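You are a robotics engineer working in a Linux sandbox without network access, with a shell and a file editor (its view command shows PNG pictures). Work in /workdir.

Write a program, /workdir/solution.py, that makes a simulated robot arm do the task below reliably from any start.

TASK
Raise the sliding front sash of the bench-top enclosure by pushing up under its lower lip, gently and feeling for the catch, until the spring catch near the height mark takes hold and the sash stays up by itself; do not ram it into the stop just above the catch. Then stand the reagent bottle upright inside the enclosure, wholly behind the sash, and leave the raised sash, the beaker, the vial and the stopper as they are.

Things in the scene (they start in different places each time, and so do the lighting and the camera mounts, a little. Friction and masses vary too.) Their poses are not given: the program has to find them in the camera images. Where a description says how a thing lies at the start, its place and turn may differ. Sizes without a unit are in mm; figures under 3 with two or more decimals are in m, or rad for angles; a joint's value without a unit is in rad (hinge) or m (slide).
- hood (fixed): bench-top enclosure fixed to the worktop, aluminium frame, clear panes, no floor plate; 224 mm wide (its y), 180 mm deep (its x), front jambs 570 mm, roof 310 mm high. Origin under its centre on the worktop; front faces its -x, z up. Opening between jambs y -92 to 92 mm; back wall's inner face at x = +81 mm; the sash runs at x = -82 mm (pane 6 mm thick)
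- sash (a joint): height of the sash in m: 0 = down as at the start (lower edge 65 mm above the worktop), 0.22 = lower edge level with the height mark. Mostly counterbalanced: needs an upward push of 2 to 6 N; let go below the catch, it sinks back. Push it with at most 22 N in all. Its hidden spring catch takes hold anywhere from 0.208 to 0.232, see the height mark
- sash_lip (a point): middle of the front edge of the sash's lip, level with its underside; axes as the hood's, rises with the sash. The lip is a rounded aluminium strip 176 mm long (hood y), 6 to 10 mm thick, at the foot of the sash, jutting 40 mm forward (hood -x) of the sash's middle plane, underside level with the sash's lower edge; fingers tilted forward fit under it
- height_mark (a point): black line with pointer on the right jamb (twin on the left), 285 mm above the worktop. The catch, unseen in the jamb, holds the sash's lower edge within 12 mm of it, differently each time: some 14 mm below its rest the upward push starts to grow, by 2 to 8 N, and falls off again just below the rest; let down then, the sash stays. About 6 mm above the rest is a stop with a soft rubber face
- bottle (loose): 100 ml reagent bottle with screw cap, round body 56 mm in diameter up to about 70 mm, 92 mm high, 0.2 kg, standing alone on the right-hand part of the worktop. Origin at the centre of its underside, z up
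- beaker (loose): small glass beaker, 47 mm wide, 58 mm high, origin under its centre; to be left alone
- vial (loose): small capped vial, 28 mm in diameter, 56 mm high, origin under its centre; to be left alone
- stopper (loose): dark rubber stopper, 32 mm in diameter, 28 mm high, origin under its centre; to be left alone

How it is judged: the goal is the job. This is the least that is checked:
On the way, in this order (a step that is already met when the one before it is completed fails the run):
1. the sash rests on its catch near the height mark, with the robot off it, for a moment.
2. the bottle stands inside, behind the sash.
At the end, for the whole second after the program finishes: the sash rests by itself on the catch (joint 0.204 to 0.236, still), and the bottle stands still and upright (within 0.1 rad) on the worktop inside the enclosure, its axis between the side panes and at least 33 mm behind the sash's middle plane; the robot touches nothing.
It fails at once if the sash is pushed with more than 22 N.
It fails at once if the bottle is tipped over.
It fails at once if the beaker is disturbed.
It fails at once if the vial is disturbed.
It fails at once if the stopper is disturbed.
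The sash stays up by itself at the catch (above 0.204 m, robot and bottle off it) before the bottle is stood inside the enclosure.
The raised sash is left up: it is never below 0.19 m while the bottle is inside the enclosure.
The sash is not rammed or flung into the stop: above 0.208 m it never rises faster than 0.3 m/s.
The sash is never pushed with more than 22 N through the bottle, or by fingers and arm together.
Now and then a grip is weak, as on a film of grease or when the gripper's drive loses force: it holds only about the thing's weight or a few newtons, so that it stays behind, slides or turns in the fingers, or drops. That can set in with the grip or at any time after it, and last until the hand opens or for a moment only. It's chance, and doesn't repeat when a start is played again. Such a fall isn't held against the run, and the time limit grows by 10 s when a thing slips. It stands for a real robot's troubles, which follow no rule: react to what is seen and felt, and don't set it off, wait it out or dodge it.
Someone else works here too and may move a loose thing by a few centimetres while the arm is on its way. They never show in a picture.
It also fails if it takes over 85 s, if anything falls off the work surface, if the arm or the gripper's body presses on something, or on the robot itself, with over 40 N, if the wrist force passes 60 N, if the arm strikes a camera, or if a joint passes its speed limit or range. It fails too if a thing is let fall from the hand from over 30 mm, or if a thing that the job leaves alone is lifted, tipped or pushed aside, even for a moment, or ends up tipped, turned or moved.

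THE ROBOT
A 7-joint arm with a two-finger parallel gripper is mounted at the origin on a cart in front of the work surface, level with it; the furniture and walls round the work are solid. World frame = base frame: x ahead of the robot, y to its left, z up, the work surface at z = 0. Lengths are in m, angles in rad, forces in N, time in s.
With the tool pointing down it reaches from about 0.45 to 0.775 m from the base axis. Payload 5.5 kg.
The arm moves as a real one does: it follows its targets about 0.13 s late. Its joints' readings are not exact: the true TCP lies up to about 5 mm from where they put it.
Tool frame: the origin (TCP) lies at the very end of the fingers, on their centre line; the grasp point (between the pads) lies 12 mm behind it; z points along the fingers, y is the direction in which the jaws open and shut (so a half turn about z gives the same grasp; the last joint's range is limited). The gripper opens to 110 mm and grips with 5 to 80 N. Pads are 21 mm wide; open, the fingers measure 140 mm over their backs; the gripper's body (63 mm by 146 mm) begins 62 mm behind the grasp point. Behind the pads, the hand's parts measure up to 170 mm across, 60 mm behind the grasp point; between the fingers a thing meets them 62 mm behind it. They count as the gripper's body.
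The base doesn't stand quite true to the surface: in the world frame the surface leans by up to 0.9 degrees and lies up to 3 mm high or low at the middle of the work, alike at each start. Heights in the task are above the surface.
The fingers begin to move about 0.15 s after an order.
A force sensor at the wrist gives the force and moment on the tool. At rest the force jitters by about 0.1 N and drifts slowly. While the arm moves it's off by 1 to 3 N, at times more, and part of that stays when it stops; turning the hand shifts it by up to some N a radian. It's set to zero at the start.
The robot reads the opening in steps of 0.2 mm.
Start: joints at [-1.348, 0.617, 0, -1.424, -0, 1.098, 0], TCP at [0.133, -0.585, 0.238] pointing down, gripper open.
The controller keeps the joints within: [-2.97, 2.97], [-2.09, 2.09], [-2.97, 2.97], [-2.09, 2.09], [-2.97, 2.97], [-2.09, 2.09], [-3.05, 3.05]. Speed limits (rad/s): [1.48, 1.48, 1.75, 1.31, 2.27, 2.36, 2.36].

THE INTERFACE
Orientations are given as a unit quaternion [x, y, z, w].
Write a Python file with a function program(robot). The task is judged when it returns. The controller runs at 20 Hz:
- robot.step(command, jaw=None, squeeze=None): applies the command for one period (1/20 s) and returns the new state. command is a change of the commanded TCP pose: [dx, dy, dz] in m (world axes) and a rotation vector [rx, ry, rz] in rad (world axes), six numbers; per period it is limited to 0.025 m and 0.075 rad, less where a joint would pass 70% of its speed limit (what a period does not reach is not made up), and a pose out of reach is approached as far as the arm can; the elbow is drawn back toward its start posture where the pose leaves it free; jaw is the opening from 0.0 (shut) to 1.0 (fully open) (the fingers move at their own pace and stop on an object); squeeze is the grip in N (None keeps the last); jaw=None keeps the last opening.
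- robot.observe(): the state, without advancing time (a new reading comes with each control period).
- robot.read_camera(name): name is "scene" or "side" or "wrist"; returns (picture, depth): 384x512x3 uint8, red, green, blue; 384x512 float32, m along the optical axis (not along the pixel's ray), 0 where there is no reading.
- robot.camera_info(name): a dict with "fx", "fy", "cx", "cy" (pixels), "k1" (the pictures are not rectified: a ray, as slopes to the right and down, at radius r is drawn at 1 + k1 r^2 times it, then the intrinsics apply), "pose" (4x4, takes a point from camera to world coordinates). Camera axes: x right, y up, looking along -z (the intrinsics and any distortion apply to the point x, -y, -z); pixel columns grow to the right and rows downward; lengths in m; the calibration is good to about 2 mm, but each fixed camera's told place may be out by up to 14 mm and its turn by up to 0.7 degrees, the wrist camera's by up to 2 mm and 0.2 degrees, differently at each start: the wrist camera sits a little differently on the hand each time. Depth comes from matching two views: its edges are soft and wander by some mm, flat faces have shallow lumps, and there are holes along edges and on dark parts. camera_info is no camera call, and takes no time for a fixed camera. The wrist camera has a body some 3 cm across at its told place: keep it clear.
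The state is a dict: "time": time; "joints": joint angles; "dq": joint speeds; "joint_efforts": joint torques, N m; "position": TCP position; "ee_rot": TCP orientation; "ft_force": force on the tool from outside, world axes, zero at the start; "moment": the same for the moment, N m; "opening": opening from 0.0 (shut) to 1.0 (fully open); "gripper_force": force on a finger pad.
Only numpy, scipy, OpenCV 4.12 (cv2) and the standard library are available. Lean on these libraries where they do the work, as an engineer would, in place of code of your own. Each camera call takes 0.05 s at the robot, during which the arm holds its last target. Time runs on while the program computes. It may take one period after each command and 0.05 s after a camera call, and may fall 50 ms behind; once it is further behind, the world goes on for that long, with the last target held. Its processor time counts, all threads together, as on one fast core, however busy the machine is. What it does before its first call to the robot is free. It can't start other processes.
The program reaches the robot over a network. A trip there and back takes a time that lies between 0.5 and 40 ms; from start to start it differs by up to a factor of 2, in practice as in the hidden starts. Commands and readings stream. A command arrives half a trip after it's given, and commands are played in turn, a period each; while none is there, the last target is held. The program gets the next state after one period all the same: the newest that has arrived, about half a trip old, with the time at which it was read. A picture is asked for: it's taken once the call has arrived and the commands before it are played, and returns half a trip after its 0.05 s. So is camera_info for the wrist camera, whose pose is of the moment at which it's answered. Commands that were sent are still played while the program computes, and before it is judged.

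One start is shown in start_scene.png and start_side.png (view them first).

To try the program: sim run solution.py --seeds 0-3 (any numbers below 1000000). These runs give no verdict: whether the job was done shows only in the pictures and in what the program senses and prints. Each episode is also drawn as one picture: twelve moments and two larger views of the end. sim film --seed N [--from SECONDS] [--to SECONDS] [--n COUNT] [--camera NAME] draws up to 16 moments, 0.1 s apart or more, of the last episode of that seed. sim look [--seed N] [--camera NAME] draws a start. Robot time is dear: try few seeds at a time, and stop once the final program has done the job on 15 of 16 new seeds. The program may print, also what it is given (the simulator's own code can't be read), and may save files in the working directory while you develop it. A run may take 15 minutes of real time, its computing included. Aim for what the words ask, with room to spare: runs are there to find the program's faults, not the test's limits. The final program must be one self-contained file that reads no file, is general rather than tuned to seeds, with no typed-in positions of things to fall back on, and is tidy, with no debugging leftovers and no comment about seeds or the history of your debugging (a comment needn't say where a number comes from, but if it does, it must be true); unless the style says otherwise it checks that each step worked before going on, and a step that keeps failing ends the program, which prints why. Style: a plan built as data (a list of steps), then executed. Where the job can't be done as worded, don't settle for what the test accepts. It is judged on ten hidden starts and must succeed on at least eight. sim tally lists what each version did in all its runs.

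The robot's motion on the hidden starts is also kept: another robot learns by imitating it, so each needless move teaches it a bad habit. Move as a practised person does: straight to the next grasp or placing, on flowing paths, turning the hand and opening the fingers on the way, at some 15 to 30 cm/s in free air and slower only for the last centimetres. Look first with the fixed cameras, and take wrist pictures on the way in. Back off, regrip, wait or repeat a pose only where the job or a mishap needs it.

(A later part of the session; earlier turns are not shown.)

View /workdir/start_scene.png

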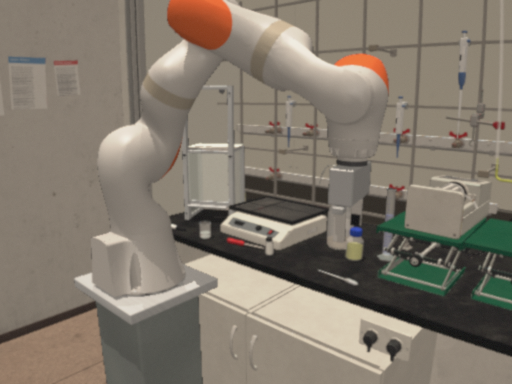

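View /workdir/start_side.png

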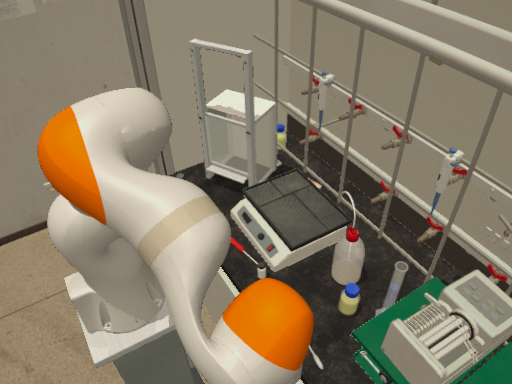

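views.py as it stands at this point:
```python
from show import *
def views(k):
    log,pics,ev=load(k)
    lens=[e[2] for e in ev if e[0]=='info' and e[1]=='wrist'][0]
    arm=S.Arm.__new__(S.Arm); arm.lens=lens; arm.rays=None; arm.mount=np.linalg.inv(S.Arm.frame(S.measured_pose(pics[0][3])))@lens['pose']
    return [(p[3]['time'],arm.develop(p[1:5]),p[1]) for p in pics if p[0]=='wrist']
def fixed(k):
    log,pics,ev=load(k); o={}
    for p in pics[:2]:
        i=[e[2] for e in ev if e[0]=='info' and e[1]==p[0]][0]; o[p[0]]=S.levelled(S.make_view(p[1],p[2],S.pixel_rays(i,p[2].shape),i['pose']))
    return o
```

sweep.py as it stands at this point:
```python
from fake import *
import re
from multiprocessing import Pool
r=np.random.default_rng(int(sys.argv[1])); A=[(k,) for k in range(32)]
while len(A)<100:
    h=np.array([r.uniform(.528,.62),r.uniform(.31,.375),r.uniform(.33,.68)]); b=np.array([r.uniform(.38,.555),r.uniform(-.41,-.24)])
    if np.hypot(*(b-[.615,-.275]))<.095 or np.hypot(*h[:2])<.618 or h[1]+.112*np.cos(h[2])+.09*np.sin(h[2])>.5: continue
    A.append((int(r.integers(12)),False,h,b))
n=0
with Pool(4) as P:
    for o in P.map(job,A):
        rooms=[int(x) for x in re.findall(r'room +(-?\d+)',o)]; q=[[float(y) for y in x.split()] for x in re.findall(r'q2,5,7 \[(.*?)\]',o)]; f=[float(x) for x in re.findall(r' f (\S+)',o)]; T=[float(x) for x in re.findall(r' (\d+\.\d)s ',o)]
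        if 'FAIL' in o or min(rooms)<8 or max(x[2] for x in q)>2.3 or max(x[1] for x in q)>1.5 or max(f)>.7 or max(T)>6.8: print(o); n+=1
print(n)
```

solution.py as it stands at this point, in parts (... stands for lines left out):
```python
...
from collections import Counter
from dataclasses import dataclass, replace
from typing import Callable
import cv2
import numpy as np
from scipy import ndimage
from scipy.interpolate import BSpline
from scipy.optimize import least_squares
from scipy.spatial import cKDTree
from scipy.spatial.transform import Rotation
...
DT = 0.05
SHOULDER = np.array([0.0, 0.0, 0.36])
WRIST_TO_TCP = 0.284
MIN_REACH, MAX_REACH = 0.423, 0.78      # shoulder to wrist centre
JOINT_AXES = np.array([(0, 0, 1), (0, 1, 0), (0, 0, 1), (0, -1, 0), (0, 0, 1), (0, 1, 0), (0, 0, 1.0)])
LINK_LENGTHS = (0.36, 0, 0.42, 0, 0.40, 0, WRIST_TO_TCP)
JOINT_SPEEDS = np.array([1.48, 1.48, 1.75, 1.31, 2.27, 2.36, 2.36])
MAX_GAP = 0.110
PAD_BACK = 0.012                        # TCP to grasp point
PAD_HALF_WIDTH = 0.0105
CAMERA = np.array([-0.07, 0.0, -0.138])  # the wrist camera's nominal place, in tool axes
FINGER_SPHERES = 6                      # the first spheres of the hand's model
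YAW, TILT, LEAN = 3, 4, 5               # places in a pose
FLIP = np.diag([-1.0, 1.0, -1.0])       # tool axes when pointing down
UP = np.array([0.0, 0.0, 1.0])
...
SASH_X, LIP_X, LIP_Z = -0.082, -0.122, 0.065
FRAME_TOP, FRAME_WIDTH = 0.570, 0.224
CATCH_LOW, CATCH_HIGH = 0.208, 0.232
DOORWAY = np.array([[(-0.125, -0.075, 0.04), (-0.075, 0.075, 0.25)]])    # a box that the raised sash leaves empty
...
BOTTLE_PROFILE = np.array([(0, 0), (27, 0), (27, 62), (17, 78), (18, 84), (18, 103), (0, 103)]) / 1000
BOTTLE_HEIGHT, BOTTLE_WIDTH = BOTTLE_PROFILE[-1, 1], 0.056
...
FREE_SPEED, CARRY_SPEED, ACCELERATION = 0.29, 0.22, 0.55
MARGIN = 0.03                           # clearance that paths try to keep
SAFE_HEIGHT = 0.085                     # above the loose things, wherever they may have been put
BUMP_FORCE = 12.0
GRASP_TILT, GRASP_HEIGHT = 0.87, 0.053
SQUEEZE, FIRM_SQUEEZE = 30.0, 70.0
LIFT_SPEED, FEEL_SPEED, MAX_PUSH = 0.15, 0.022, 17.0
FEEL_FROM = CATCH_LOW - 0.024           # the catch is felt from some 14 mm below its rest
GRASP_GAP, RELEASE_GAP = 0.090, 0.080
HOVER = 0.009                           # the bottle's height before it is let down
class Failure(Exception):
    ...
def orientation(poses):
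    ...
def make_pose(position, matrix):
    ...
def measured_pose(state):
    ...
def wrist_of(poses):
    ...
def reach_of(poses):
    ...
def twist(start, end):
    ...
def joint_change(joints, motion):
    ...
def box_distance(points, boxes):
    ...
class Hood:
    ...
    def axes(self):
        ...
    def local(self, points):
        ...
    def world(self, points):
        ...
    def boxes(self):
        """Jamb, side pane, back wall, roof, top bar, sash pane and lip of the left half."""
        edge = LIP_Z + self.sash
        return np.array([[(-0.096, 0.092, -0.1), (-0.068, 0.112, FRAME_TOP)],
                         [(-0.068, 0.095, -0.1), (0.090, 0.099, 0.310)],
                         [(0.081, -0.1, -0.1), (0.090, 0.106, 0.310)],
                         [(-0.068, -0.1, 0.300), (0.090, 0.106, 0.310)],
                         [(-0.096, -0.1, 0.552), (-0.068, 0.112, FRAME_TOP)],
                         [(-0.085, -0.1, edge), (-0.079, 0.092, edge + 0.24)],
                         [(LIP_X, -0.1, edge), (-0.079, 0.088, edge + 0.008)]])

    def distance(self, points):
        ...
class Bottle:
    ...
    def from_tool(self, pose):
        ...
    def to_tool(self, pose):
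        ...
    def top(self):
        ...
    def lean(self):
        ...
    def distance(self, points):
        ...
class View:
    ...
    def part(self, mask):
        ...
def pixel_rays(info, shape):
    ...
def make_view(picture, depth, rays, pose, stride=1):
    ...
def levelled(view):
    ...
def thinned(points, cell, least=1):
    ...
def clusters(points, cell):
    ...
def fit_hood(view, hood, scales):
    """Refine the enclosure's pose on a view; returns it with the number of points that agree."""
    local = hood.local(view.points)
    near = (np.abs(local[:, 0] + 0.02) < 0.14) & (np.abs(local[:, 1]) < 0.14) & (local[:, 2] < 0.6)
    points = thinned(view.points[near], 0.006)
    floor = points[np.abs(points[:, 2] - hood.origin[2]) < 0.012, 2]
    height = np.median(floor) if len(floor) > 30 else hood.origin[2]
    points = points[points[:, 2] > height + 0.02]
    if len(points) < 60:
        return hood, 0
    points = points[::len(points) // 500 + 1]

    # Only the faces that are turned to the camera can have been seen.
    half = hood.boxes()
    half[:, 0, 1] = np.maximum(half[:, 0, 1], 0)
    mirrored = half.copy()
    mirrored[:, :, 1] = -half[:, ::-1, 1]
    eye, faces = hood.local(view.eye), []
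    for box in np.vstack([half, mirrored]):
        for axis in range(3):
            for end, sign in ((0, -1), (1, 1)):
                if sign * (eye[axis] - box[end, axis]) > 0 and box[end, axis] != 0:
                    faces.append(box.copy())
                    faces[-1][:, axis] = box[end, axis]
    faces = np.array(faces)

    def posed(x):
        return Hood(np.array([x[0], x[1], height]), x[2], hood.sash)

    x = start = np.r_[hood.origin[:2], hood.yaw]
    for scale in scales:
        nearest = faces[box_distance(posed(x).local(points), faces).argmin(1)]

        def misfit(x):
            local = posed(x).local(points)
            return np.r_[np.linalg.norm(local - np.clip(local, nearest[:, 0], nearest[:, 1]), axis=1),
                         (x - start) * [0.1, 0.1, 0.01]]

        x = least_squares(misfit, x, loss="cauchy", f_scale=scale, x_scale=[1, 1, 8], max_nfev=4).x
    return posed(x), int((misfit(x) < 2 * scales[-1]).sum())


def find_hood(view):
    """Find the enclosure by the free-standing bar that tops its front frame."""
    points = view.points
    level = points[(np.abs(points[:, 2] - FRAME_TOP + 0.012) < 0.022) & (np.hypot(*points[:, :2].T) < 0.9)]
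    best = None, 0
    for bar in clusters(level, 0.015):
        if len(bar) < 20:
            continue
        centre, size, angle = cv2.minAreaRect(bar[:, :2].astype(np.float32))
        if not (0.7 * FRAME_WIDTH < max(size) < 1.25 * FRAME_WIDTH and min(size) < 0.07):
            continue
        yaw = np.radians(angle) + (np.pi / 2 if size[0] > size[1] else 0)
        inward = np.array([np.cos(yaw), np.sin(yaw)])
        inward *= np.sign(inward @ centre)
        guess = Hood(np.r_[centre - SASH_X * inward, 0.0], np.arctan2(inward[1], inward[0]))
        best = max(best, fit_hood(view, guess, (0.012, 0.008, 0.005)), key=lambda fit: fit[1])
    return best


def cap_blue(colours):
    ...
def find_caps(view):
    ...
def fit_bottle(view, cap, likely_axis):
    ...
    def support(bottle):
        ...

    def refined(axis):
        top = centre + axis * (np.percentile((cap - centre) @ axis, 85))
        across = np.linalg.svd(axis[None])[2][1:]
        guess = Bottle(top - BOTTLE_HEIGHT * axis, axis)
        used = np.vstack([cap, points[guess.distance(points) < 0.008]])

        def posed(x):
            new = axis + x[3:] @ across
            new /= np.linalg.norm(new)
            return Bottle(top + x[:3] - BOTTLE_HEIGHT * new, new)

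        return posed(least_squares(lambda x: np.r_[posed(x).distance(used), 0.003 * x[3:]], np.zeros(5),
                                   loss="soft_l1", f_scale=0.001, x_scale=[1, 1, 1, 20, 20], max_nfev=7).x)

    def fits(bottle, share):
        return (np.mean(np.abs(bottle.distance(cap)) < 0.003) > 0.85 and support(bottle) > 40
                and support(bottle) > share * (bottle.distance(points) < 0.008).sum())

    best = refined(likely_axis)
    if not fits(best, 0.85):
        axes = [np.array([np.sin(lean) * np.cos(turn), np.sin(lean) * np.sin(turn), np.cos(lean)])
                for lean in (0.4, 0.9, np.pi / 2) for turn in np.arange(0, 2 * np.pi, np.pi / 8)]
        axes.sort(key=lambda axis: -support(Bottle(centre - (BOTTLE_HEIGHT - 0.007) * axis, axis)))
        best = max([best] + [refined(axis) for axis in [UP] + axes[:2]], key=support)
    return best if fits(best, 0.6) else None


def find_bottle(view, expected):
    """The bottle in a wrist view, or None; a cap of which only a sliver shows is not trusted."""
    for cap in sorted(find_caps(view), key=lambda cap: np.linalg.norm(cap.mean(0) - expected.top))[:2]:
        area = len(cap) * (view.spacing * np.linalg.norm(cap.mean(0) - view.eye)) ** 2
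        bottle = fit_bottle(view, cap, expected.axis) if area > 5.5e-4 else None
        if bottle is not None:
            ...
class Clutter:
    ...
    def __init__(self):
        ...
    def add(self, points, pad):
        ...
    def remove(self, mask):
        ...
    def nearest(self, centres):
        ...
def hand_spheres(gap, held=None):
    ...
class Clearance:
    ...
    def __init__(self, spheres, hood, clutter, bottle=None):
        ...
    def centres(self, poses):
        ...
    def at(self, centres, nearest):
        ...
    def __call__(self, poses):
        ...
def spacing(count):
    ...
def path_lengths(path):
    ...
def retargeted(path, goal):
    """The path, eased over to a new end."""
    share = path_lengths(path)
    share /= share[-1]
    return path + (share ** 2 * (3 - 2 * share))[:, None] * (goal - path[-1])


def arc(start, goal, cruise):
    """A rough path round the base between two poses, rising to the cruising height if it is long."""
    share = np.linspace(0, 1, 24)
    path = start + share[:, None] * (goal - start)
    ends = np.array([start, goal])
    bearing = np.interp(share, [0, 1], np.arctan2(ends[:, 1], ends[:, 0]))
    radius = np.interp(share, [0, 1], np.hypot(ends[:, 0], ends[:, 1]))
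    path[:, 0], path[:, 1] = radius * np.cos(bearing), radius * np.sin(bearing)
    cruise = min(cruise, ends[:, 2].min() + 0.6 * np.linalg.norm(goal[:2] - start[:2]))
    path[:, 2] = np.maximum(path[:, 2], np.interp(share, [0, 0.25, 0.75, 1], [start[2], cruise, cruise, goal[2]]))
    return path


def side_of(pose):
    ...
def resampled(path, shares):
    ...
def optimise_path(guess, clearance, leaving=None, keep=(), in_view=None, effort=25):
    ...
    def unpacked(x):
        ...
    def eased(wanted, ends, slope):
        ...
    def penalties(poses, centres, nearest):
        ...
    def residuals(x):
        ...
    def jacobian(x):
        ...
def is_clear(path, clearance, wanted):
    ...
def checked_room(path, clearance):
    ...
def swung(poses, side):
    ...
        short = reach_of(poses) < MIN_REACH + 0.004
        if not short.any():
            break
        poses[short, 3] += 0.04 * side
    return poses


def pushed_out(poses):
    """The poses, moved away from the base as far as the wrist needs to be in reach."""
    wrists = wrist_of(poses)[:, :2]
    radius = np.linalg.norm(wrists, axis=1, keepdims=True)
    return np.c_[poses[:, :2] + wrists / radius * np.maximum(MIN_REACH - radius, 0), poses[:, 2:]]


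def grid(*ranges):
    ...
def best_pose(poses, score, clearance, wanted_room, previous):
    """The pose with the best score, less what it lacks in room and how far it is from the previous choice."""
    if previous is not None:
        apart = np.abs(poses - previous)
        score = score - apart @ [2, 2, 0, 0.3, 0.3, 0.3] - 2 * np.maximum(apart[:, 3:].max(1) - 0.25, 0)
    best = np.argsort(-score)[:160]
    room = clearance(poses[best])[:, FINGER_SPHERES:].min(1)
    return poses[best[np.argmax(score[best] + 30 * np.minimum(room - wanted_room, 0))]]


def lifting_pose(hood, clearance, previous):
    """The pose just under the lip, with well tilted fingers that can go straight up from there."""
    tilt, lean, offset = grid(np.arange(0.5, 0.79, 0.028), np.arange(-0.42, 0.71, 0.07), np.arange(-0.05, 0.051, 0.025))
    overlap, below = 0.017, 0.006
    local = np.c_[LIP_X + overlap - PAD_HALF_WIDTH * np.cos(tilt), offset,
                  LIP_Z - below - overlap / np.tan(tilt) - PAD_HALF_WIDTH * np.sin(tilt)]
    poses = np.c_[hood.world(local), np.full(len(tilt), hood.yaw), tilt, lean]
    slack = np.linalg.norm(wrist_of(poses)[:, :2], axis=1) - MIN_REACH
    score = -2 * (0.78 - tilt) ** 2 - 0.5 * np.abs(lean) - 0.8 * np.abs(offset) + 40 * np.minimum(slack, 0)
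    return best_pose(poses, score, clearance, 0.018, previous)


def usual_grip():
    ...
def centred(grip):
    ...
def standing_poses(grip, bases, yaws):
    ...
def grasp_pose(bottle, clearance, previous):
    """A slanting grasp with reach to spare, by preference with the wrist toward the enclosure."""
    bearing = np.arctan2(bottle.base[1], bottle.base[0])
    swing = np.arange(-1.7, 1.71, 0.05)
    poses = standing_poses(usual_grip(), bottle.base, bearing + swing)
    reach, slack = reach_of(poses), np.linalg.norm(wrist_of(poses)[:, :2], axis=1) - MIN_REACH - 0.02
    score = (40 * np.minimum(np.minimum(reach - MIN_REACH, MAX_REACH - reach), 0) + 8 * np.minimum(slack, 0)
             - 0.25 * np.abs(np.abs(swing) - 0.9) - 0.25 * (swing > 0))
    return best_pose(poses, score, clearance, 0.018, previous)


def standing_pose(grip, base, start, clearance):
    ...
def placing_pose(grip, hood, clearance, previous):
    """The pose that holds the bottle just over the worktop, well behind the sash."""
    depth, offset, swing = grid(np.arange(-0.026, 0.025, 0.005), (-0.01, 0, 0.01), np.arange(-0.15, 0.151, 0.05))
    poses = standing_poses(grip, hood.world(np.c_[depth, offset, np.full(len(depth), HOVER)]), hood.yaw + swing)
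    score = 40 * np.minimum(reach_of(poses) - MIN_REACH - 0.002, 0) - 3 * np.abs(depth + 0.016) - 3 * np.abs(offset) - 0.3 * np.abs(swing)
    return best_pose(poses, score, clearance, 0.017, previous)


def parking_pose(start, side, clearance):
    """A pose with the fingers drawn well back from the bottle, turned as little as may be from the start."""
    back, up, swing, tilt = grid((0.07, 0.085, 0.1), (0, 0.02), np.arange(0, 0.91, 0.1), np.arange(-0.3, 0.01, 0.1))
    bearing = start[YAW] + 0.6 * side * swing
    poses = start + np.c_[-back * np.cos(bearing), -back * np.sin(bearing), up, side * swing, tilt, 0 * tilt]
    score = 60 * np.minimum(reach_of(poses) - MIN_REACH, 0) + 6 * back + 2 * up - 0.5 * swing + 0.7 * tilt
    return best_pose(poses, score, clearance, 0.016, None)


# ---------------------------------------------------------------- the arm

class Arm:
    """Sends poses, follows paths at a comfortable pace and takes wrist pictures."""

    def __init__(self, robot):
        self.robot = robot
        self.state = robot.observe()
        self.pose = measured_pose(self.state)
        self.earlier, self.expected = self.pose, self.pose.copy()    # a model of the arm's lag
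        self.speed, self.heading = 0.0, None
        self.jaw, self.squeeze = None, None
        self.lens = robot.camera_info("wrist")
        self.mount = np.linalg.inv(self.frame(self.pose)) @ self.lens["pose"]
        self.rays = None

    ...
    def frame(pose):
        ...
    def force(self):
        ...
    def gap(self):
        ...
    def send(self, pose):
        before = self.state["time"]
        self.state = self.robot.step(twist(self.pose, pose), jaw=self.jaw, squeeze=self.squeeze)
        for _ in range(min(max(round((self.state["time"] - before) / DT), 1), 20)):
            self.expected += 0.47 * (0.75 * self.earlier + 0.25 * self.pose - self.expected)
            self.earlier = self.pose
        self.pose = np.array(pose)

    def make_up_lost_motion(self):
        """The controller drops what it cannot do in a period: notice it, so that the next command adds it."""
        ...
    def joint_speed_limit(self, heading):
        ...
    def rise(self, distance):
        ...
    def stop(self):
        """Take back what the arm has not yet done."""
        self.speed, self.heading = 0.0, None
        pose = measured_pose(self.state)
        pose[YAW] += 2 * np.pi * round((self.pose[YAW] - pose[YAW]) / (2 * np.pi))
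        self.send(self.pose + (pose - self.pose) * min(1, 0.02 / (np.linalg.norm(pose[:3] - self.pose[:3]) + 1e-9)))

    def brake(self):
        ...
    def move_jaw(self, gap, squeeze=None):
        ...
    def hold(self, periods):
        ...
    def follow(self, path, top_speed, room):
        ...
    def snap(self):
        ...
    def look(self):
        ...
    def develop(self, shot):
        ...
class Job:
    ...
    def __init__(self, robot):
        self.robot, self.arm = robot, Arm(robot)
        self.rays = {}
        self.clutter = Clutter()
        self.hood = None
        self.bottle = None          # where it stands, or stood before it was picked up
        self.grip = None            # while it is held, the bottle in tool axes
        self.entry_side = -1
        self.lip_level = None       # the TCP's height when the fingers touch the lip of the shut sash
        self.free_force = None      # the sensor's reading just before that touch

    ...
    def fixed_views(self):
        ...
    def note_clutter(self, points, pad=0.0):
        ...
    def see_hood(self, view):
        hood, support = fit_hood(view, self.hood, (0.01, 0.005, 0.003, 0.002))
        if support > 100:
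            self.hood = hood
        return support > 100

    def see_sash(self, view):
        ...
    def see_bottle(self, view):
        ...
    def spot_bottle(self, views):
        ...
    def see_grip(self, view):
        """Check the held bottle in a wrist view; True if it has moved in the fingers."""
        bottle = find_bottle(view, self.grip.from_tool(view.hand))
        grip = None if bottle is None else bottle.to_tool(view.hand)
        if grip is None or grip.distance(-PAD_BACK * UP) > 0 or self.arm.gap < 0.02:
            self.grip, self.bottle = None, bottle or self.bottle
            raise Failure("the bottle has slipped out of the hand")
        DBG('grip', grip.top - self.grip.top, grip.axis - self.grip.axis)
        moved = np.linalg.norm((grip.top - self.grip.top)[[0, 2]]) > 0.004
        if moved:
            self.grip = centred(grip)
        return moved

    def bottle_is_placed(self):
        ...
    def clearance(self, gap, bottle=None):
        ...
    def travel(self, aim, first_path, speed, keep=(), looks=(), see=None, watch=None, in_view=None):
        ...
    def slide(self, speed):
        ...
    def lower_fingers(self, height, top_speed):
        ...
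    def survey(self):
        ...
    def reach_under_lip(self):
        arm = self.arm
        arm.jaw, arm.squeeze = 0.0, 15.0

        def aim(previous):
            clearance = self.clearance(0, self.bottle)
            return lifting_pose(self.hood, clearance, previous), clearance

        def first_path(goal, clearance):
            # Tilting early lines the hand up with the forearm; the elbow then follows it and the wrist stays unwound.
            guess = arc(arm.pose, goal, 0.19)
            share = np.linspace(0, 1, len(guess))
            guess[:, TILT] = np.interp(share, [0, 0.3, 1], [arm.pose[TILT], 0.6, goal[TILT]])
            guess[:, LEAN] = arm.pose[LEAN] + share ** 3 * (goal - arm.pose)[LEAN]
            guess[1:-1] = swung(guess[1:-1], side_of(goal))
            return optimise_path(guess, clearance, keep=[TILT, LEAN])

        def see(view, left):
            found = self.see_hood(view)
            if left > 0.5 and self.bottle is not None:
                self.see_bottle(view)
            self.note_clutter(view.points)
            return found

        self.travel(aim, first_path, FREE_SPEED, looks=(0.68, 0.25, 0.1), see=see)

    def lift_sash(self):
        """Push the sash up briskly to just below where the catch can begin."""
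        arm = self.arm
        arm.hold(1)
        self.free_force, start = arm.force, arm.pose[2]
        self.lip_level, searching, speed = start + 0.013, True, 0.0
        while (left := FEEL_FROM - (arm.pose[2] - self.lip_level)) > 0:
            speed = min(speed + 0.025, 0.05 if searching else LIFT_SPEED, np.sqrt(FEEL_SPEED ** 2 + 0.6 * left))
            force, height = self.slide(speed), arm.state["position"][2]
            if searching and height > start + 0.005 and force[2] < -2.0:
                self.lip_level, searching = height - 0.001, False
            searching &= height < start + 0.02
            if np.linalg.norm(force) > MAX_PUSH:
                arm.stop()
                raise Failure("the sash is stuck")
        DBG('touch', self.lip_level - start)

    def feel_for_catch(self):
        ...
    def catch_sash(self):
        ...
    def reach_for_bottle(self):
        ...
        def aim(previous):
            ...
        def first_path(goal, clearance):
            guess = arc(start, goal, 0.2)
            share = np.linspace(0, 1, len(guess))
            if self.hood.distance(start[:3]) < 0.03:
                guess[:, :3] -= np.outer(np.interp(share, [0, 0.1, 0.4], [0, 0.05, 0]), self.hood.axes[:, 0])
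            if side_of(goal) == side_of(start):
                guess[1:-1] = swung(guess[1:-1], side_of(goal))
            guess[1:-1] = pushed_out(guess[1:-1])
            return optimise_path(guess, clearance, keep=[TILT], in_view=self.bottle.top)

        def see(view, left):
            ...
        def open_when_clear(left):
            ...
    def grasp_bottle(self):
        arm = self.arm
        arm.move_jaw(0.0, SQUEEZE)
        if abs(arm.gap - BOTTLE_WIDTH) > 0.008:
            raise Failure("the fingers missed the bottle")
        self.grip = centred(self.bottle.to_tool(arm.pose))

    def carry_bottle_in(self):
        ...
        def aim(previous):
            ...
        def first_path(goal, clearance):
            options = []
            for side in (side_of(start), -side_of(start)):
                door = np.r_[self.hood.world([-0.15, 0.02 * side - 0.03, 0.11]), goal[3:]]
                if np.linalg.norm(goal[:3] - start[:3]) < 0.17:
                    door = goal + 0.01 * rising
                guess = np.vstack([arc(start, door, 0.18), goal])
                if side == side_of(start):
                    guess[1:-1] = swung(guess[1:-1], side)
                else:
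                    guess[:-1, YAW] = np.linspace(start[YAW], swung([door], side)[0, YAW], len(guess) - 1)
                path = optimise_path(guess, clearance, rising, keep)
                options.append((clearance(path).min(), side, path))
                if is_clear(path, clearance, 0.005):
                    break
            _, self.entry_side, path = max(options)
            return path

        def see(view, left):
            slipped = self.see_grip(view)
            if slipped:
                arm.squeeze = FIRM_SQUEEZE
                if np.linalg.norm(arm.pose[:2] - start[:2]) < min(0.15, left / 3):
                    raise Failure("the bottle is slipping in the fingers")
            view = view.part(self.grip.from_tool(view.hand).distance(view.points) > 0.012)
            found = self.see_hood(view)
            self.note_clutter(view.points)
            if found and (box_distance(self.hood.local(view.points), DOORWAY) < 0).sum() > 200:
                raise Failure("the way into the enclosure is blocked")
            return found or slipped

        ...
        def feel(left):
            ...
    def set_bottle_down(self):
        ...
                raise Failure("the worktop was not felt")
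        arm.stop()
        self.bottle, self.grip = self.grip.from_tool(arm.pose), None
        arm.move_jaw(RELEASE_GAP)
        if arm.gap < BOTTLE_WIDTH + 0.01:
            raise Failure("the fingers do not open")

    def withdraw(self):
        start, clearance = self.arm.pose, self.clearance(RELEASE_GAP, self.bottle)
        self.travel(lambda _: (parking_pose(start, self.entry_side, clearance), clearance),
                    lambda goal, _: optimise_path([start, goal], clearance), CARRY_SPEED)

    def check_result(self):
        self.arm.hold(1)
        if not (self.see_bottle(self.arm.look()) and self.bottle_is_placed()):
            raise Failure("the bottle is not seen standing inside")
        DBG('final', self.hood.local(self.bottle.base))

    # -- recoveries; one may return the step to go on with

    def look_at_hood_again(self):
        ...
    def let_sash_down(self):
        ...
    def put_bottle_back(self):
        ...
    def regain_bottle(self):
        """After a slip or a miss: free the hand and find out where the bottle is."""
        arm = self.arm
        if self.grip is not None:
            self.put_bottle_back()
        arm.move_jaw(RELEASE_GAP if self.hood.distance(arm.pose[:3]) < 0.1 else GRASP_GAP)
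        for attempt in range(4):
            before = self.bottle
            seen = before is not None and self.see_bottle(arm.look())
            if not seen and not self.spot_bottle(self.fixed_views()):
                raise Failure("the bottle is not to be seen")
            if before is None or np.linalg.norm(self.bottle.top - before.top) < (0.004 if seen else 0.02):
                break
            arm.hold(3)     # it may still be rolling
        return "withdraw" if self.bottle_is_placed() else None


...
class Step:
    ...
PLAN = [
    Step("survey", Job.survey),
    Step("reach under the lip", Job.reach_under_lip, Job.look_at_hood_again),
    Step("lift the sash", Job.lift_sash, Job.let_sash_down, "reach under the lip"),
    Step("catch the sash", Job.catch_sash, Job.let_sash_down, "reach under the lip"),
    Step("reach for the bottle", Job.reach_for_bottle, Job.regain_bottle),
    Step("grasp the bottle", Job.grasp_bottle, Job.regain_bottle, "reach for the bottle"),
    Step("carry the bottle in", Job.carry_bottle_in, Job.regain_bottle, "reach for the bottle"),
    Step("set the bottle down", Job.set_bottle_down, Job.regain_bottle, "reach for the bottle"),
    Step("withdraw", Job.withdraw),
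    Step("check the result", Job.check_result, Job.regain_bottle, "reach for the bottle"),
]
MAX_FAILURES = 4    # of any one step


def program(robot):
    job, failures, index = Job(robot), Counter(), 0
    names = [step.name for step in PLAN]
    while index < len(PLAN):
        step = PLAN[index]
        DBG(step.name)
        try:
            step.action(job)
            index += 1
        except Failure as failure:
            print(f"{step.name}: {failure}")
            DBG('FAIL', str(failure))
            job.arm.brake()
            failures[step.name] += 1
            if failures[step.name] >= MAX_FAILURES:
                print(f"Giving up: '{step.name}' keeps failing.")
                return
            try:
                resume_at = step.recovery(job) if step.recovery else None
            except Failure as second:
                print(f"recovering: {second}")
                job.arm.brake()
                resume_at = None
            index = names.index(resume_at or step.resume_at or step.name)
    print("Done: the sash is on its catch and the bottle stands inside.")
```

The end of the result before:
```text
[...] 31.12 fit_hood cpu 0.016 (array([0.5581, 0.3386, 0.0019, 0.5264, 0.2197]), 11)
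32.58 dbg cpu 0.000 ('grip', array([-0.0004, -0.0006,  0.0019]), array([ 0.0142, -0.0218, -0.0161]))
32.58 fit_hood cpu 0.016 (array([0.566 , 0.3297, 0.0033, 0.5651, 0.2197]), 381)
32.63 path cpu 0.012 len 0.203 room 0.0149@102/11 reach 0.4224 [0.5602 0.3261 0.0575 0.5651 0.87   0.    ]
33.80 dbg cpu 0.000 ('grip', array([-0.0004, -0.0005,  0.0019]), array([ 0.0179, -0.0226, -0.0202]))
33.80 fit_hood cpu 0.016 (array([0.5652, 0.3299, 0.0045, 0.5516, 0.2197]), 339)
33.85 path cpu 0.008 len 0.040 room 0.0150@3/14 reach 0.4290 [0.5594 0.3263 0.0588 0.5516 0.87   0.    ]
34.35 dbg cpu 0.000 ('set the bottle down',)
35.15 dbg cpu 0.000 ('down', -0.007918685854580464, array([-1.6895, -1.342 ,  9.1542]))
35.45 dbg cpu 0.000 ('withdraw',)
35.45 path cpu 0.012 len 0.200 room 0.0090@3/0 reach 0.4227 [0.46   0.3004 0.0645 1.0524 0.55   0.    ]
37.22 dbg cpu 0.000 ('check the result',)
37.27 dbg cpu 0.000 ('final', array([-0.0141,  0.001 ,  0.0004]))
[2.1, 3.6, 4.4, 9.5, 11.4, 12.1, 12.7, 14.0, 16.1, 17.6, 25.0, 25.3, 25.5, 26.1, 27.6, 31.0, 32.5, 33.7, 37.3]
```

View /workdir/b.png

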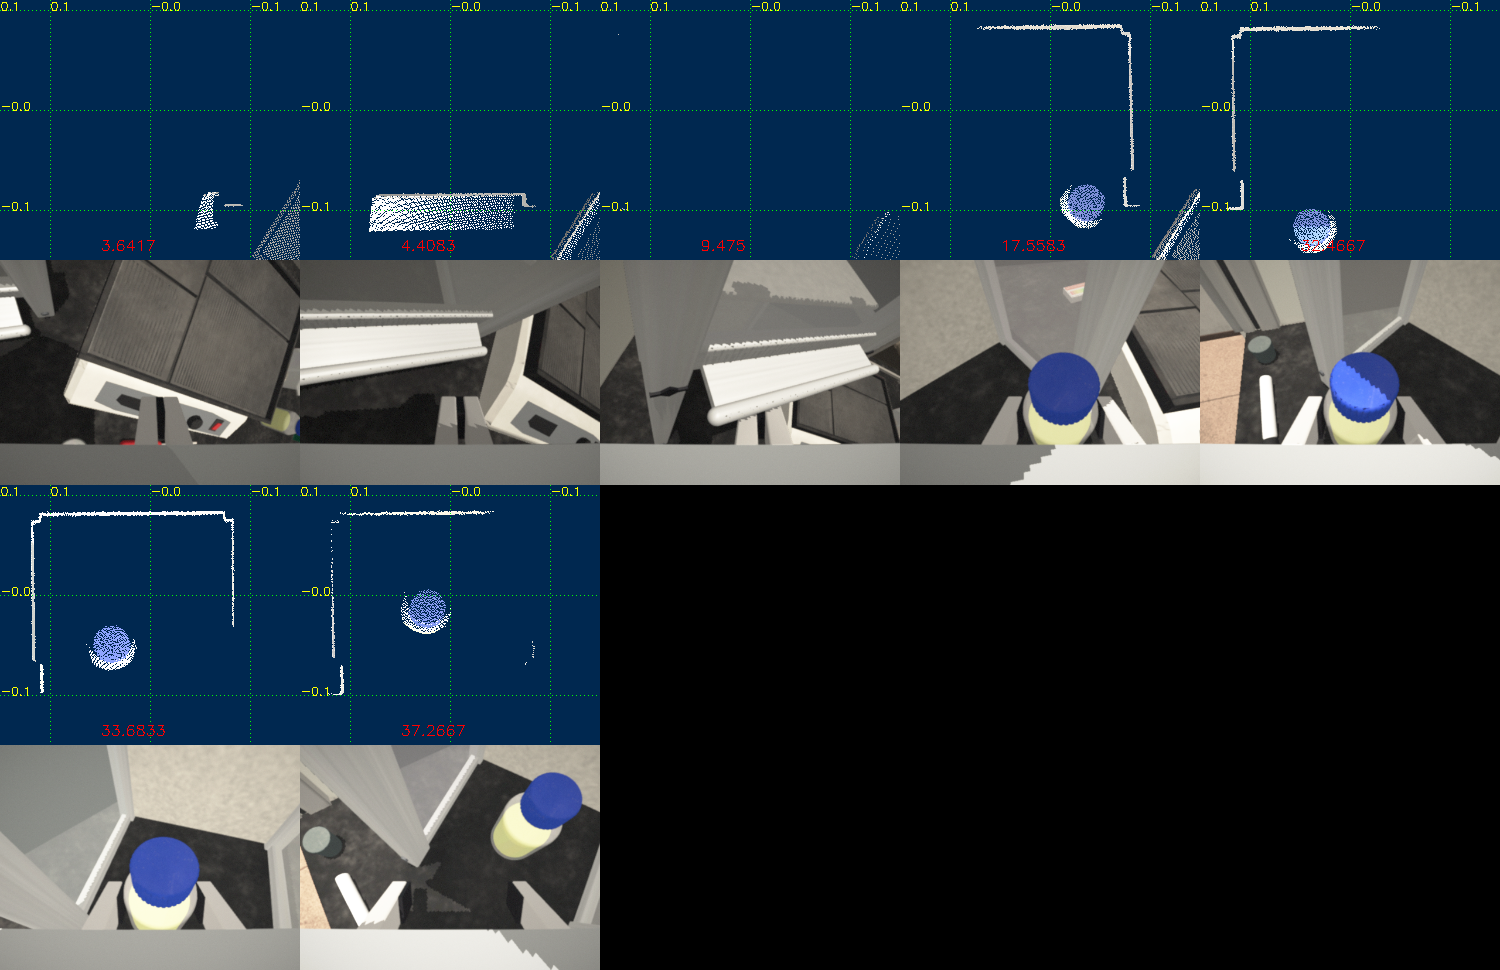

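```bash
cd /workdir; python3 - <<'E'
s=open('base.py').read()
s=s.replace("[(-0.068, 0.095, -0.1), (0.090, 0.099, 0.310)],","[(-0.068, 0.099, -0.1), (0.090, 0.101, 0.310)],\n                         [(0.074, 0.092, -0.1), (0.090, 0.106, 0.310)],").replace("Jamb, side pane, back wall","Jamb, side pane, back post, back wall")
a=s.index('    def posed(x):\n        return Hood'); b=s.index('def find_hood')
s=s[:a]+'''    def posed(x):
        return Hood(np.r_[hood.world([x[0], x[1], 0])[:2], height], hood.yaw + x[2], hood.sash)

    def misfit(step, x, nearest):
        local = posed(x + step).local(points)
        return np.r_[np.linalg.norm(local - np.clip(local, nearest[:, 0], nearest[:, 1]), axis=1),
                     (x + step) * [0.1, 0.1, 0.02]]

    x = np.zeros(3)
    for stage, scale in enumerate(scales):
        if stage == 1:      # sideways the front looks much the same, so search for the best shift
            shifts = np.outer(np.arange(-0.028, 0.029, 0.004), [0, 1, 0])
            apart = box_distance(posed(x).local(points[::2]) - shifts[:, None], faces).min(-1)
            x = x + shifts[np.argmin(np.minimum(apart, 0.008).sum(1) + 0.2 * np.abs(shifts[:, 1]))]
        nearest = faces[box_distance(posed(x).local(points), faces).argmin(1)]
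        x = x + least_squares(misfit, np.zeros(3), loss="soft_l1" if stage == 0 else "cauchy", f_scale=scale,
                              x_scale=[0.01, 0.01, 0.05], max_nfev=5, args=(x, nearest)).x
    agreeing = box_distance(posed(x).local(points), faces).min(1) < 1.5 * scales[-1]
    return posed(x), agreeing.sum() * (agreeing.mean() > 0.6)


'''+s[b:]
s=s.replace('''    points = points[points[:, 2] > height + 0.02]
''','''    points = points[(points[:, 2] > height + 0.02) & (hood.distance(points) < 0.03)]
''')
s=s.replace("(0.012, 0.008, 0.005)","(0.005, 0.006, 0.005)")
open('base.py','w').write(s)
s=open('job.py').read()
s=s.replace("(0.01, 0.005, 0.003, 0.002)","(0.003, 0.004, 0.003, 0.002)")
s=s.replace('''            guess[1:-1] = pushed_out(guess[1:-1])
            return optimise_path(guess, clearance, keep=[TILT], in_view''','''            else:
                guess[:, TILT:] *= np.interp(share, [0, 0.3, 0.5, 1], [1, 0.3, 0.3, 1])[:, None]
            return optimise_path(guess, clearance, in_view''')
open('job.py','w').write(s)
s=open('base.py').read(); a=s.index('def pushed_out'); b=s.index('def grid('); open('base.py','w').write(s[:a]+s[b:])
E
cat base.py job.py > solution.py; cat > t4.py <<'E'
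from views import *
import time
r=np.random.default_rng(0)
for k in map(int,sys.argv[1:]):
    ev=load(k)[2]; H=[e for e in ev if e[0]=='fit_hood' and e[3][1]>100][-1][3][0]; sash=[e[3][1] for e in ev if e[0]=='dbg' and e[3][0]=='sash'][-1]; ts=[e[1] for e in ev if e[0]=='dbg' and e[3][0]=='sash'][0]
    f=fixed(k); h,n=S.find_hood(f['side']); print('run',k,H[:4],'side',(np.r_[h.origin,h.yaw]-H[:4])*1000,n)
    for t,v,_ in views(k):
        caps=S.find_caps(v)
        if caps: v=v.part(np.linalg.norm(v.points[:,:2]-max(caps,key=len).mean(0)[:2],axis=1)>.04)
        O=[];N=[];t0=time.time()
        for i in range(12):
            h,n=S.fit_hood(v,S.Hood(H[:3]+r.uniform(-1,1,3)*[.017,.017,.003],H[3]+r.uniform(-.035,.035),sash*(t>ts-.2)),(0.003, 0.004, 0.003, 0.002))
            if n>100: O.append((np.r_[h.origin,h.yaw]-H[:4])*1000); N.append(n)
        if O: print('   %.1f ok %d n %d'%(t,len(O),np.median(N)),np.median(O,0).round(1),'spread',np.ptp(O,axis=0).round(1),'%.3f'%((time.time()-t0)/12))
E
OMP_NUM_THREADS=1 python3 t4.py 3 4 5 6 7
```

```text
run 3 [0.5979 0.324  0.0042 0.3591] side [-8.2535  6.0093 -2.8171 -0.9934] 443
   3.5 ok 12 n 421 [ -1.4   2.6  -1.1 -19.5] spread [0.1 0.  0.1 1.1] 0.024
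   4.3 ok 12 n 362 [-1.9  2.7 -0.5 -4.7] spread [0.  0.  0.7 0.2] 0.027
   9.8 ok 12 n 271 [-3.  -0.7 -1.7 -3.8] spread [0.1 0.4 0.7 1.1] 0.026
   17.1 ok 12 n 222 [ -0.7   7.6  -0.9 -34.3] spread [10.5  3.5  0.1 82.5] 0.034
   17.7 ok 12 n 411 [-1.6  4.5 -0.6 -0.9] spread [0.1 0.1 0.2 1. ] 0.042
   18.5 ok 12 n 498 [-1.4  4.   0.1  3.2] spread [0.  0.  0.3 0.5] 0.043
   21.9 ok 12 n 370 [-0.9  3.4  0.7 -1.4] spread [0.  0.  0.2 0. ] 0.030
run 4 [0.6137 0.341  0.0045 0.3827] side [-10.9376  -0.029   -4.2162   3.9814] 446
   3.5 ok 12 n 203 [-6.4  4.7 -2.7 12. ] spread [ 0.9  0.2  0.1 11. ] 0.018
   4.2 ok 12 n 303 [-3.1  2.7 -2.1 -7.4] spread [0.  0.  0.4 0.4] 0.025
   9.7 ok 12 n 301 [-4.1 -0.  -1.4 -4.1] spread [0.1 0.1 0.9 1. ] 0.022
   17.1 ok 12 n 402 [-2.3  2.8 -1.1 -7.9] spread [0.  0.  0.1 0. ] 0.024
   17.8 ok 12 n 421 [-1.5  3.9  0.   2.5] spread [0.  0.  0.2 0.4] 0.025
   20.8 ok 12 n 444 [-2.1  3.3  0.5 -3. ] spread [0.  0.  0.2 0. ] 0.024
run 5 [0.6092 0.3258 0.0028 0.3752] side [ 6.4578  5.0716 -2.5302  0.4044] 431
   3.5 ok 12 n 292 [  0.3  -2.6  -1.7 -18.3] spread [0.7 0.2 0.3 6. ] 0.021
   4.2 ok 12 n 278 [-1.2 -2.6 -1.3  1.4] spread [1.2 3.1 0.4 1.5] 0.026
   8.9 ok 12 n 326 [-2.5 -6.1 -1.8  1.4] spread [0.  0.1 0.7 0.6] 0.022
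   11.1 ok 12 n 320 [  1.4  -8.   -2.4 -16.9] spread [1.1 0.4 0.4 3.1] 0.024
   15.7 ok 12 n 359 [-1.3 -4.4 -3.2 -9.1] spread [0.2 0.1 0.3 1.3] 0.036
   17.2 ok 12 n 464 [ 1.5 -4.  -1.3  3. ] spread [0.  0.  0.2 0.2] 0.027
   17.8 ok 12 n 429 [ 1.4 -3.8  0.  -2. ] spread [0.  0.1 0.3 0.3] 0.024
   20.9 ok 12 n 347 [ 0.9 -3.   0.5  2. ] spread [0.  0.  0.2 0.1] 0.023
run 6 [0.5962 0.3672 0.0032 0.686 ] side [  4.8605  -9.8006  -3.0929 -22.0903] 428
   4.0 ok 12 n 411 [-2.9  3.4  0.   5.4] spread [ 9.5 11.9  0.2  6.8] 0.024
   9.5 ok 12 n 357 [-2.1 -1.1  0.2 -6.8] spread [0.  0.  0.3 0.2] 0.022
   11.3 ok 12 n 105 [  5.   -1.1   0.4 -45. ] spread [0.1 0.  0.4 1.1] 0.015
run 7 [0.5652 0.3299 0.0045 0.5516] side [ 12.1393  -7.8696  -0.4747 -18.2376] 421
   4.4 ok 12 n 337 [ 1.  -2.7 -2.2 -1.7] spread [0.1 0.1 0.2 0.6] 0.020
   9.5 ok 11 n 288 [-0.  -5.7 -0.7  0.8] spread [2.1 3.7 0.4 2.7] 0.024
   17.6 ok 12 n 397 [ 2.7 -2.6  0.3  3.9] spread [0.1 0.  0.1 1.2] 0.024
   31.0 ok 12 n 357 [-3.9 -4.1 -2.6  8.3] spread [0.5 0.2 0.2 3.5] 0.031
   32.5 ok 12 n 387 [ 2.5 -3.5 -1.2  4.2] spread [0.1 0.  0.1 0.1] 0.025
   33.7 ok 12 n 395 [ 2.1 -3.5  0.  -1.7] spread [0.  0.  0.3 0.5] 0.024
   37.3 ok 12 n 303 [ 2.1 -2.6 -0.3 11.5] spread [0.1 0.  0.2 0.5] 0.025
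```

```bash
cd /workdir; python3 - <<'E'
s=open('base.py').read()
a=s.index('def parking_pose'); b=s.index('# ---------------------------------------------------------------- the arm')
s=s[:a]+s[b:]
s=s.replace("room = clearance(poses[best])[:, FINGER_SPHERES:].min(1)","room = clearance(poses[best]).min(1)")
s=s.replace("return best_pose(poses, score, clearance, 0.018, previous)\n\n\ndef usual","return best_pose(poses, score, lambda poses: clearance(poses)[:, FINGER_SPHERES:], 0.018, previous)\n\n\ndef usual")
s=s.replace('''        self.pose = np.array(pose)

    def make_up''','''        self.pose = np.array(pose)
        self.trail.append(self.pose)

    def make_up''').replace('''        self.speed, self.heading = 0.0, None
        self.jaw,''','''        self.trail = []
        self.speed, self.heading = 0.0, None
        self.jaw,''')
open('base.py','w').write(s)
s=open('job.py').read()
s=s.replace("        self.entry_side = -1\n","        self.slipping = False       # whether it has moved in the fingers\n")
s=s.replace("options.append((clearance(path).min(), side, path))","options.append(path)").replace('''            _, self.entry_side, path = max(options)
            return path''','''            return max(options, key=lambda path: clearance(path).min())''').replace('''                    break
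            return max(options''','''                    return path
            return max(options''')
a=s.index('    def withdraw('); b=s.index('    def check_result')
s=s[:a]+'''    def withdraw(self):
        """Leave much as the hand came in, until the fingers are well clear of the bottle."""
        clearance, way = self.clearance(RELEASE_GAP, self.bottle), np.array(self.arm.trail[::-1])
        fingers = self.bottle.distance(clearance.centres(way)[:, :FINGER_SPHERES]).min(1)
        clear = (fingers > 0.04) & (clearance(way).min(1) > 0.008)
        way = way[:max(np.argmax(clear), 1) + 1]
        self.travel(lambda _: (way[-1], clearance), lambda *_: optimise_path(way, clearance), CARRY_SPEED)

'''+s[b:]
s=s.replace('''        if moved:
            self.grip = centred(grip)
''','''        if moved:
            self.grip, self.slipping, self.arm.squeeze = centred(grip), True, FIRM_SQUEEZE
''').replace('''            if slipped:
                arm.squeeze = FIRM_SQUEEZE
                if np.linalg.norm(arm.pose[:2] - start[:2]) < min(0.15, left / 3):
                    raise Failure("the bottle is slipping in the fingers")''','''            if slipped and np.linalg.norm(arm.pose[:2] - self.bottle.base[:2]) < min(0.15, left / 3):
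                raise Failure("the bottle is slipping in the fingers")''')
s=s.replace("self.grip = centred(self.bottle.to_tool(arm.pose))","self.grip, self.slipping = centred(self.bottle.to_tool(arm.pose)), False")
s=s.replace('''        arm = self.arm
        if self.grip is not None:
            self.put_bottle_back()
''','''        arm = self.arm
        if self.grip is not None:
            view = arm.look()
            self.see_grip(view)
            self.see_hood(view)
            if not self.slipping or np.linalg.norm(arm.pose[:2] - self.bottle.base[:2]) > 0.25:
                return "carry the bottle in"
            self.put_bottle_back()
''').replace('''"""After a slip or a miss: free the hand and find out where the bottle is."""''','''"""After a slip or a miss: go on if the bottle is still in hand, else find out where it is."""''')
a=s.index('def program(')
s=s[:a]+'''def program(robot):
    job, failures = Job(robot), Counter()
    names = [step.name for step in PLAN]
    index, recovering = 0, False
    while index < len(PLAN):
        step = PLAN[index]
        DBG(step.name + recovering * '*')
        try:
            if recovering:
                resume_at = step.recovery(job) if step.recovery else None
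                index, recovering = names.index(resume_at or step.resume_at or step.name), False
            else:
                step.action(job)
                index += 1
        except Failure as failure:
            print(f"{step.name}: {failure}")
            DBG('FAIL', str(failure))
            job.arm.brake()
            failures[step.name] += 1
            if failures[step.name] >= MAX_FAILURES:
                print(f"Giving up: '{step.name}' keeps failing.")
                return
            recovering = True
    print("Done: the sash is on its catch and the bottle stands inside.")
'''
s=s.replace("MAX_FAILURES = 4 ","MAX_FAILURES = 5 ")
open('job.py','w').write(s)
E
cat base.py job.py > solution.py; OMP_NUM_THREADS=1 python3 sweep.py 0 | cut -c1-130;  OMP_NUM_THREADS=1 python3 fake.py | grep withd
```

```text
11 H[0.532 0.338 0.355] B[ 0.526 -0.364]
    reach_und 5.6s room  21@ 78/25 len 1.28 fin 3@119 re 0.423 [0.36 0.67 0.28] q2,5,7 [1.  1.4 2.4] f 0.59
    reach_for 4.4s room  20@119/21 len 0.96 fin 2@0 re 0.423 [0.29 0.87 0.  ] q2,5,7 [1.1 1.1 2.3] f 0.64
    carry_bot 6.6s room  12@112/11 len 1.26 fin 13@103 re 0.422 [0.36 0.87 0.  ] q2,5,7 [1.6 1.  2.3] f 0.44
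    withdraw  2.6s room  16@ 13/12 len 0.43 fin 9@4 re 0.422 [1.4  0.87 0.  ] q2,5,7 [1.3 1.1 1.4] f 0.52
14 H[0.562 0.374 0.419] B[ 0.429 -0.25 ]
    reach_und 5.9s room  22@ 89/11 len 1.33 fin 3@119 re 0.423 [0.42 0.64 0.07] q2,5,7 [1.  0.3 1.4] f 0.58
    reach_for 4.2s room  20@119/21 len 0.82 fin 6@0 re 0.423 [0.57 0.87 0.  ] q2,5,7 [1.1 0.8 2.4] f 0.59
    carry_bot 5.3s room  14@113/11 len 1.02 fin 18@103 re 0.422 [0.42 0.87 0.  ] q2,5,7 [1.3 0.8 2.4] f 0.48
    withdraw  2.0s room  16@ 13/11 len 0.31 fin 9@3 re 0.423 [1.24 0.87 0.  ] q2,5,7 [1.2 0.7 1. ] f 0.55
28 H[0.618 0.37  0.355] B[ 0.546 -0.391]
    reach_und 5.5s room  32@ 91/11 len 1.26 fin 3@119 re 0.423 [0.35 0.72 0.  ] q2,5,7 [1.  0.3 0.9] f 0.57
    FAIL reach_for_bottle there is no clear path in reach ['room  19@119/11 len 0.98 fin -8@94 re 0.423']
3 H[0.567 0.338 0.535] B[ 0.401 -0.251]
    reach_und 5.5s room  21@119/ 7 len 1.21 fin 3@119 re 0.423 [0.54 0.72 0.49] q2,5,7 [1.3 0.3 1.4] f 0.60
    reach_for 3.2s room  18@115/17 len 0.72 fin -6@0 re 0.423 [-1.61  0.87  0.  ] q2,5,7 [1.3 0.3 1.7] f 0.44
    carry_bot 5.0s room  -3@  1/27 len 0.89 fin 18@102 re 0.423 [0.54 0.87 0.  ] q2,5,7 [1.3 0.4 1.8] f 0.41
    withdraw  2.1s room  16@  7/17 len 0.30 fin 9@5 re 0.423 [-0.22  0.87  0.  ] q2,5,7 [1.2 0.5 1.2] f 0.57
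11 H[0.546 0.343 0.338] B[ 0.409 -0.26 ]
    reach_und 6.0s room  22@ 88/11 len 1.32 fin 3@119 re 0.422 [0.34 0.61 0.14] q2,5,7 [1.  0.4 1.6] f 0.59
    reach_for 4.1s room  20@119/21 len 0.87 fin 6@0 re 0.423 [0.58 0.87 0.  ] q2,5,7 [1.  1.1 2.7] f 0.62
    carry_bot 5.8s room  13@111/11 len 1.11 fin 14@99 re 0.422 [0.34 0.87 0.  ] q2,5,7 [1.6 1.  2.6] f 0.54
    withdraw  2.5s room  17@  8/12 len 0.42 fin 9@3 re 0.422 [1.36 0.87 0.  ] q2,5,7 [1.3 1.1 1.5] f 0.56
3 H[0.535 0.311 0.533] B[ 0.413 -0.244]
    reach_und 5.6s room  21@119/ 7 len 1.21 fin 4@119 re 0.422 [0.53 0.75 0.7 ] q2,5,7 [1.3 0.6 1.8] f 0.60
    reach_for 3.4s room  11@117/17 len 0.75 fin -13@0 re 0.423 [-1.53  0.87  0.  ] q2,5,7 [1.2 0.6 1.8] f 0.51
    carry_bot 5.6s room  -7@  1/27 len 0.97 fin 10@0 re 0.422 [0.53 0.87 0.  ] q2,5,7 [1.5 0.5 2.1] f 0.47
    withdraw  2.5s room  15@ 33/ 8 len 0.39 fin 9@4 re 0.422 [-0.41  0.87  0.  ] q2,5,7 [1.3 0.6 1.5] f 0.45
0 H[0.532 0.323 0.661] B[ 0.408 -0.265]
    reach_und 5.6s room   8@117/26 len 1.22 fin 3@119 re 0.423 [0.66 0.56 0.7 ] q2,5,7 [1.2 0.5 1.5] f 0.61
    reach_for 3.9s room   8@  0/26 len 0.90 fin -8@0 re 0.423 [-2.13  0.87  0.  ] q2,5,7 [1.2 0.5 2. ] f 0.46
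    carry_bot 5.8s room  12@111/ 8 len 1.08 fin 12@103 re 0.422 [0.66 0.87 0.  ] q2,5,7 [1.7 0.7 2.4] f 0.57
    withdraw  2.4s room  16@ 39/ 8 len 0.39 fin 9@4 re 0.422 [-0.3   0.87  0.  ] q2,5,7 [1.4 0.8 1.5] f 0.42
8 H[0.536 0.338 0.469] B[ 0.415 -0.251]
    reach_und 5.6s room  22@119/ 7 len 1.25 fin 4@119 re 0.423 [0.47 0.75 0.49] q2,5,7 [1.2 1.2 2.2] f 0.60
    reach_for 4.5s room  20@119/21 len 0.94 fin -6@0 re 0.423 [1.01 0.87 0.  ] q2,5,7 [1.  0.9 2.6] f 0.60
    carry_bot 5.6s room  12@112/11 len 1.03 fin 13@104 re 0.422 [0.47 0.87 0.  ] q2,5,7 [1.6 0.7 2.5] f 0.58
    withdraw  2.7s room  16@ 12/12 len 0.44 fin 9@4 re 0.422 [1.47 0.87 0.  ] q2,5,7 [1.3 1.  1.5] f 0.50
4 H[0.537 0.31  0.443] B[ 0.553 -0.365]
    reach_und 5.7s room  21@119/ 7 len 1.23 fin 4@119 re 0.423 [0.44 0.75 0.56] q2,5,7 [1.3 0.6 1.8] f 0.61
    reach_for 5.0s room  20@119/21 len 0.95 fin -9@0 re 0.423 [0.32 0.87 0.  ] q2,5,7 [1.3 0.6 1.8] f 0.63
    carry_bot 6.6s room   7@  4/29 len 1.21 fin 12@104 re 0.422 [0.44 0.87 0.  ] q2,5,7 [1.5 0.5 2. ] f 0.42
    withdraw  2.5s room  16@ 22/12 len 0.41 fin 9@4 re 0.422 [1.38 0.87 0.  ] q2,5,7 [1.3 0.8 1.4] f 0.49
9
    withdraw  1.2s room  16@ 24/ 8 len 0.14 fin 9@5 re 0.423 [-0.    0.87  0.  ] q2,5,7 [1.2 0.4 1.2] f 0.33
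    withdraw  1.5s room  16@  8/14 len 0.21 fin 9@4 re 0.423 [0.91 0.87 0.  ] q2,5,7 [1.1 0.5 0.8] f 0.58
    withdraw  2.1s room  16@  7/17 len 0.31 fin 9@5 re 0.423 [-0.28  0.87  0.  ] q2,5,7 [1.1 0.4 1.1] f 0.56
    withdraw  1.6s room  16@  8/17 len 0.21 fin 9@4 re 0.423 [0.14 0.87 0.  ] q2,5,7 [1.  0.5 0.7] f 0.59
    withdraw  1.1s room  17@ 12/12 len 0.11 fin 9@6 re 0.423 [0.09 0.87 0.  ] q2,5,7 [1.2 0.3 1.1] f 0.40
    withdraw  1.1s room  17@ 21/ 8 len 0.12 fin 9@6 re 0.429 [0.16 0.87 0.  ] q2,5,7 [1.2 0.4 1.1] f 0.43
    withdraw  2.1s room  16@ 20/ 8 len 0.32 fin 9@5 re 0.423 [-0.34  0.87  0.  ] q2,5,7 [1.2 0.4 1.4] f 0.55
    withdraw  1.6s room  17@ 16/11 len 0.21 fin 9@4 re 0.423 [0.96 0.87 0.  ] q2,5,7 [1.1 0.5 0.8] f 0.55
    withdraw  1.8s room  16@ 14/ 8 len 0.25 fin 9@4 re 0.423 [-0.06  0.87 -0.  ] q2,5,7 [1.1 0.5 0.9] f 0.56
    withdraw  1.5s room  16@  8/17 len 0.21 fin 9@4 re 0.423 [ 0.1   0.87 -0.  ] q2,5,7 [1.2 0.5 1. ] f 0.55
    withdraw  1.2s room  17@ 24/ 8 len 0.13 fin 9@5 re 0.423 [0.07 0.87 0.  ] q2,5,7 [1.2 0.4 1.2] f 0.37
    withdraw  2.6s room  16@ 13/12 len 0.43 fin 9@4 re 0.422 [1.4  0.87 0.  ] q2,5,7 [1.3 1.1 1.4] f 0.52
```

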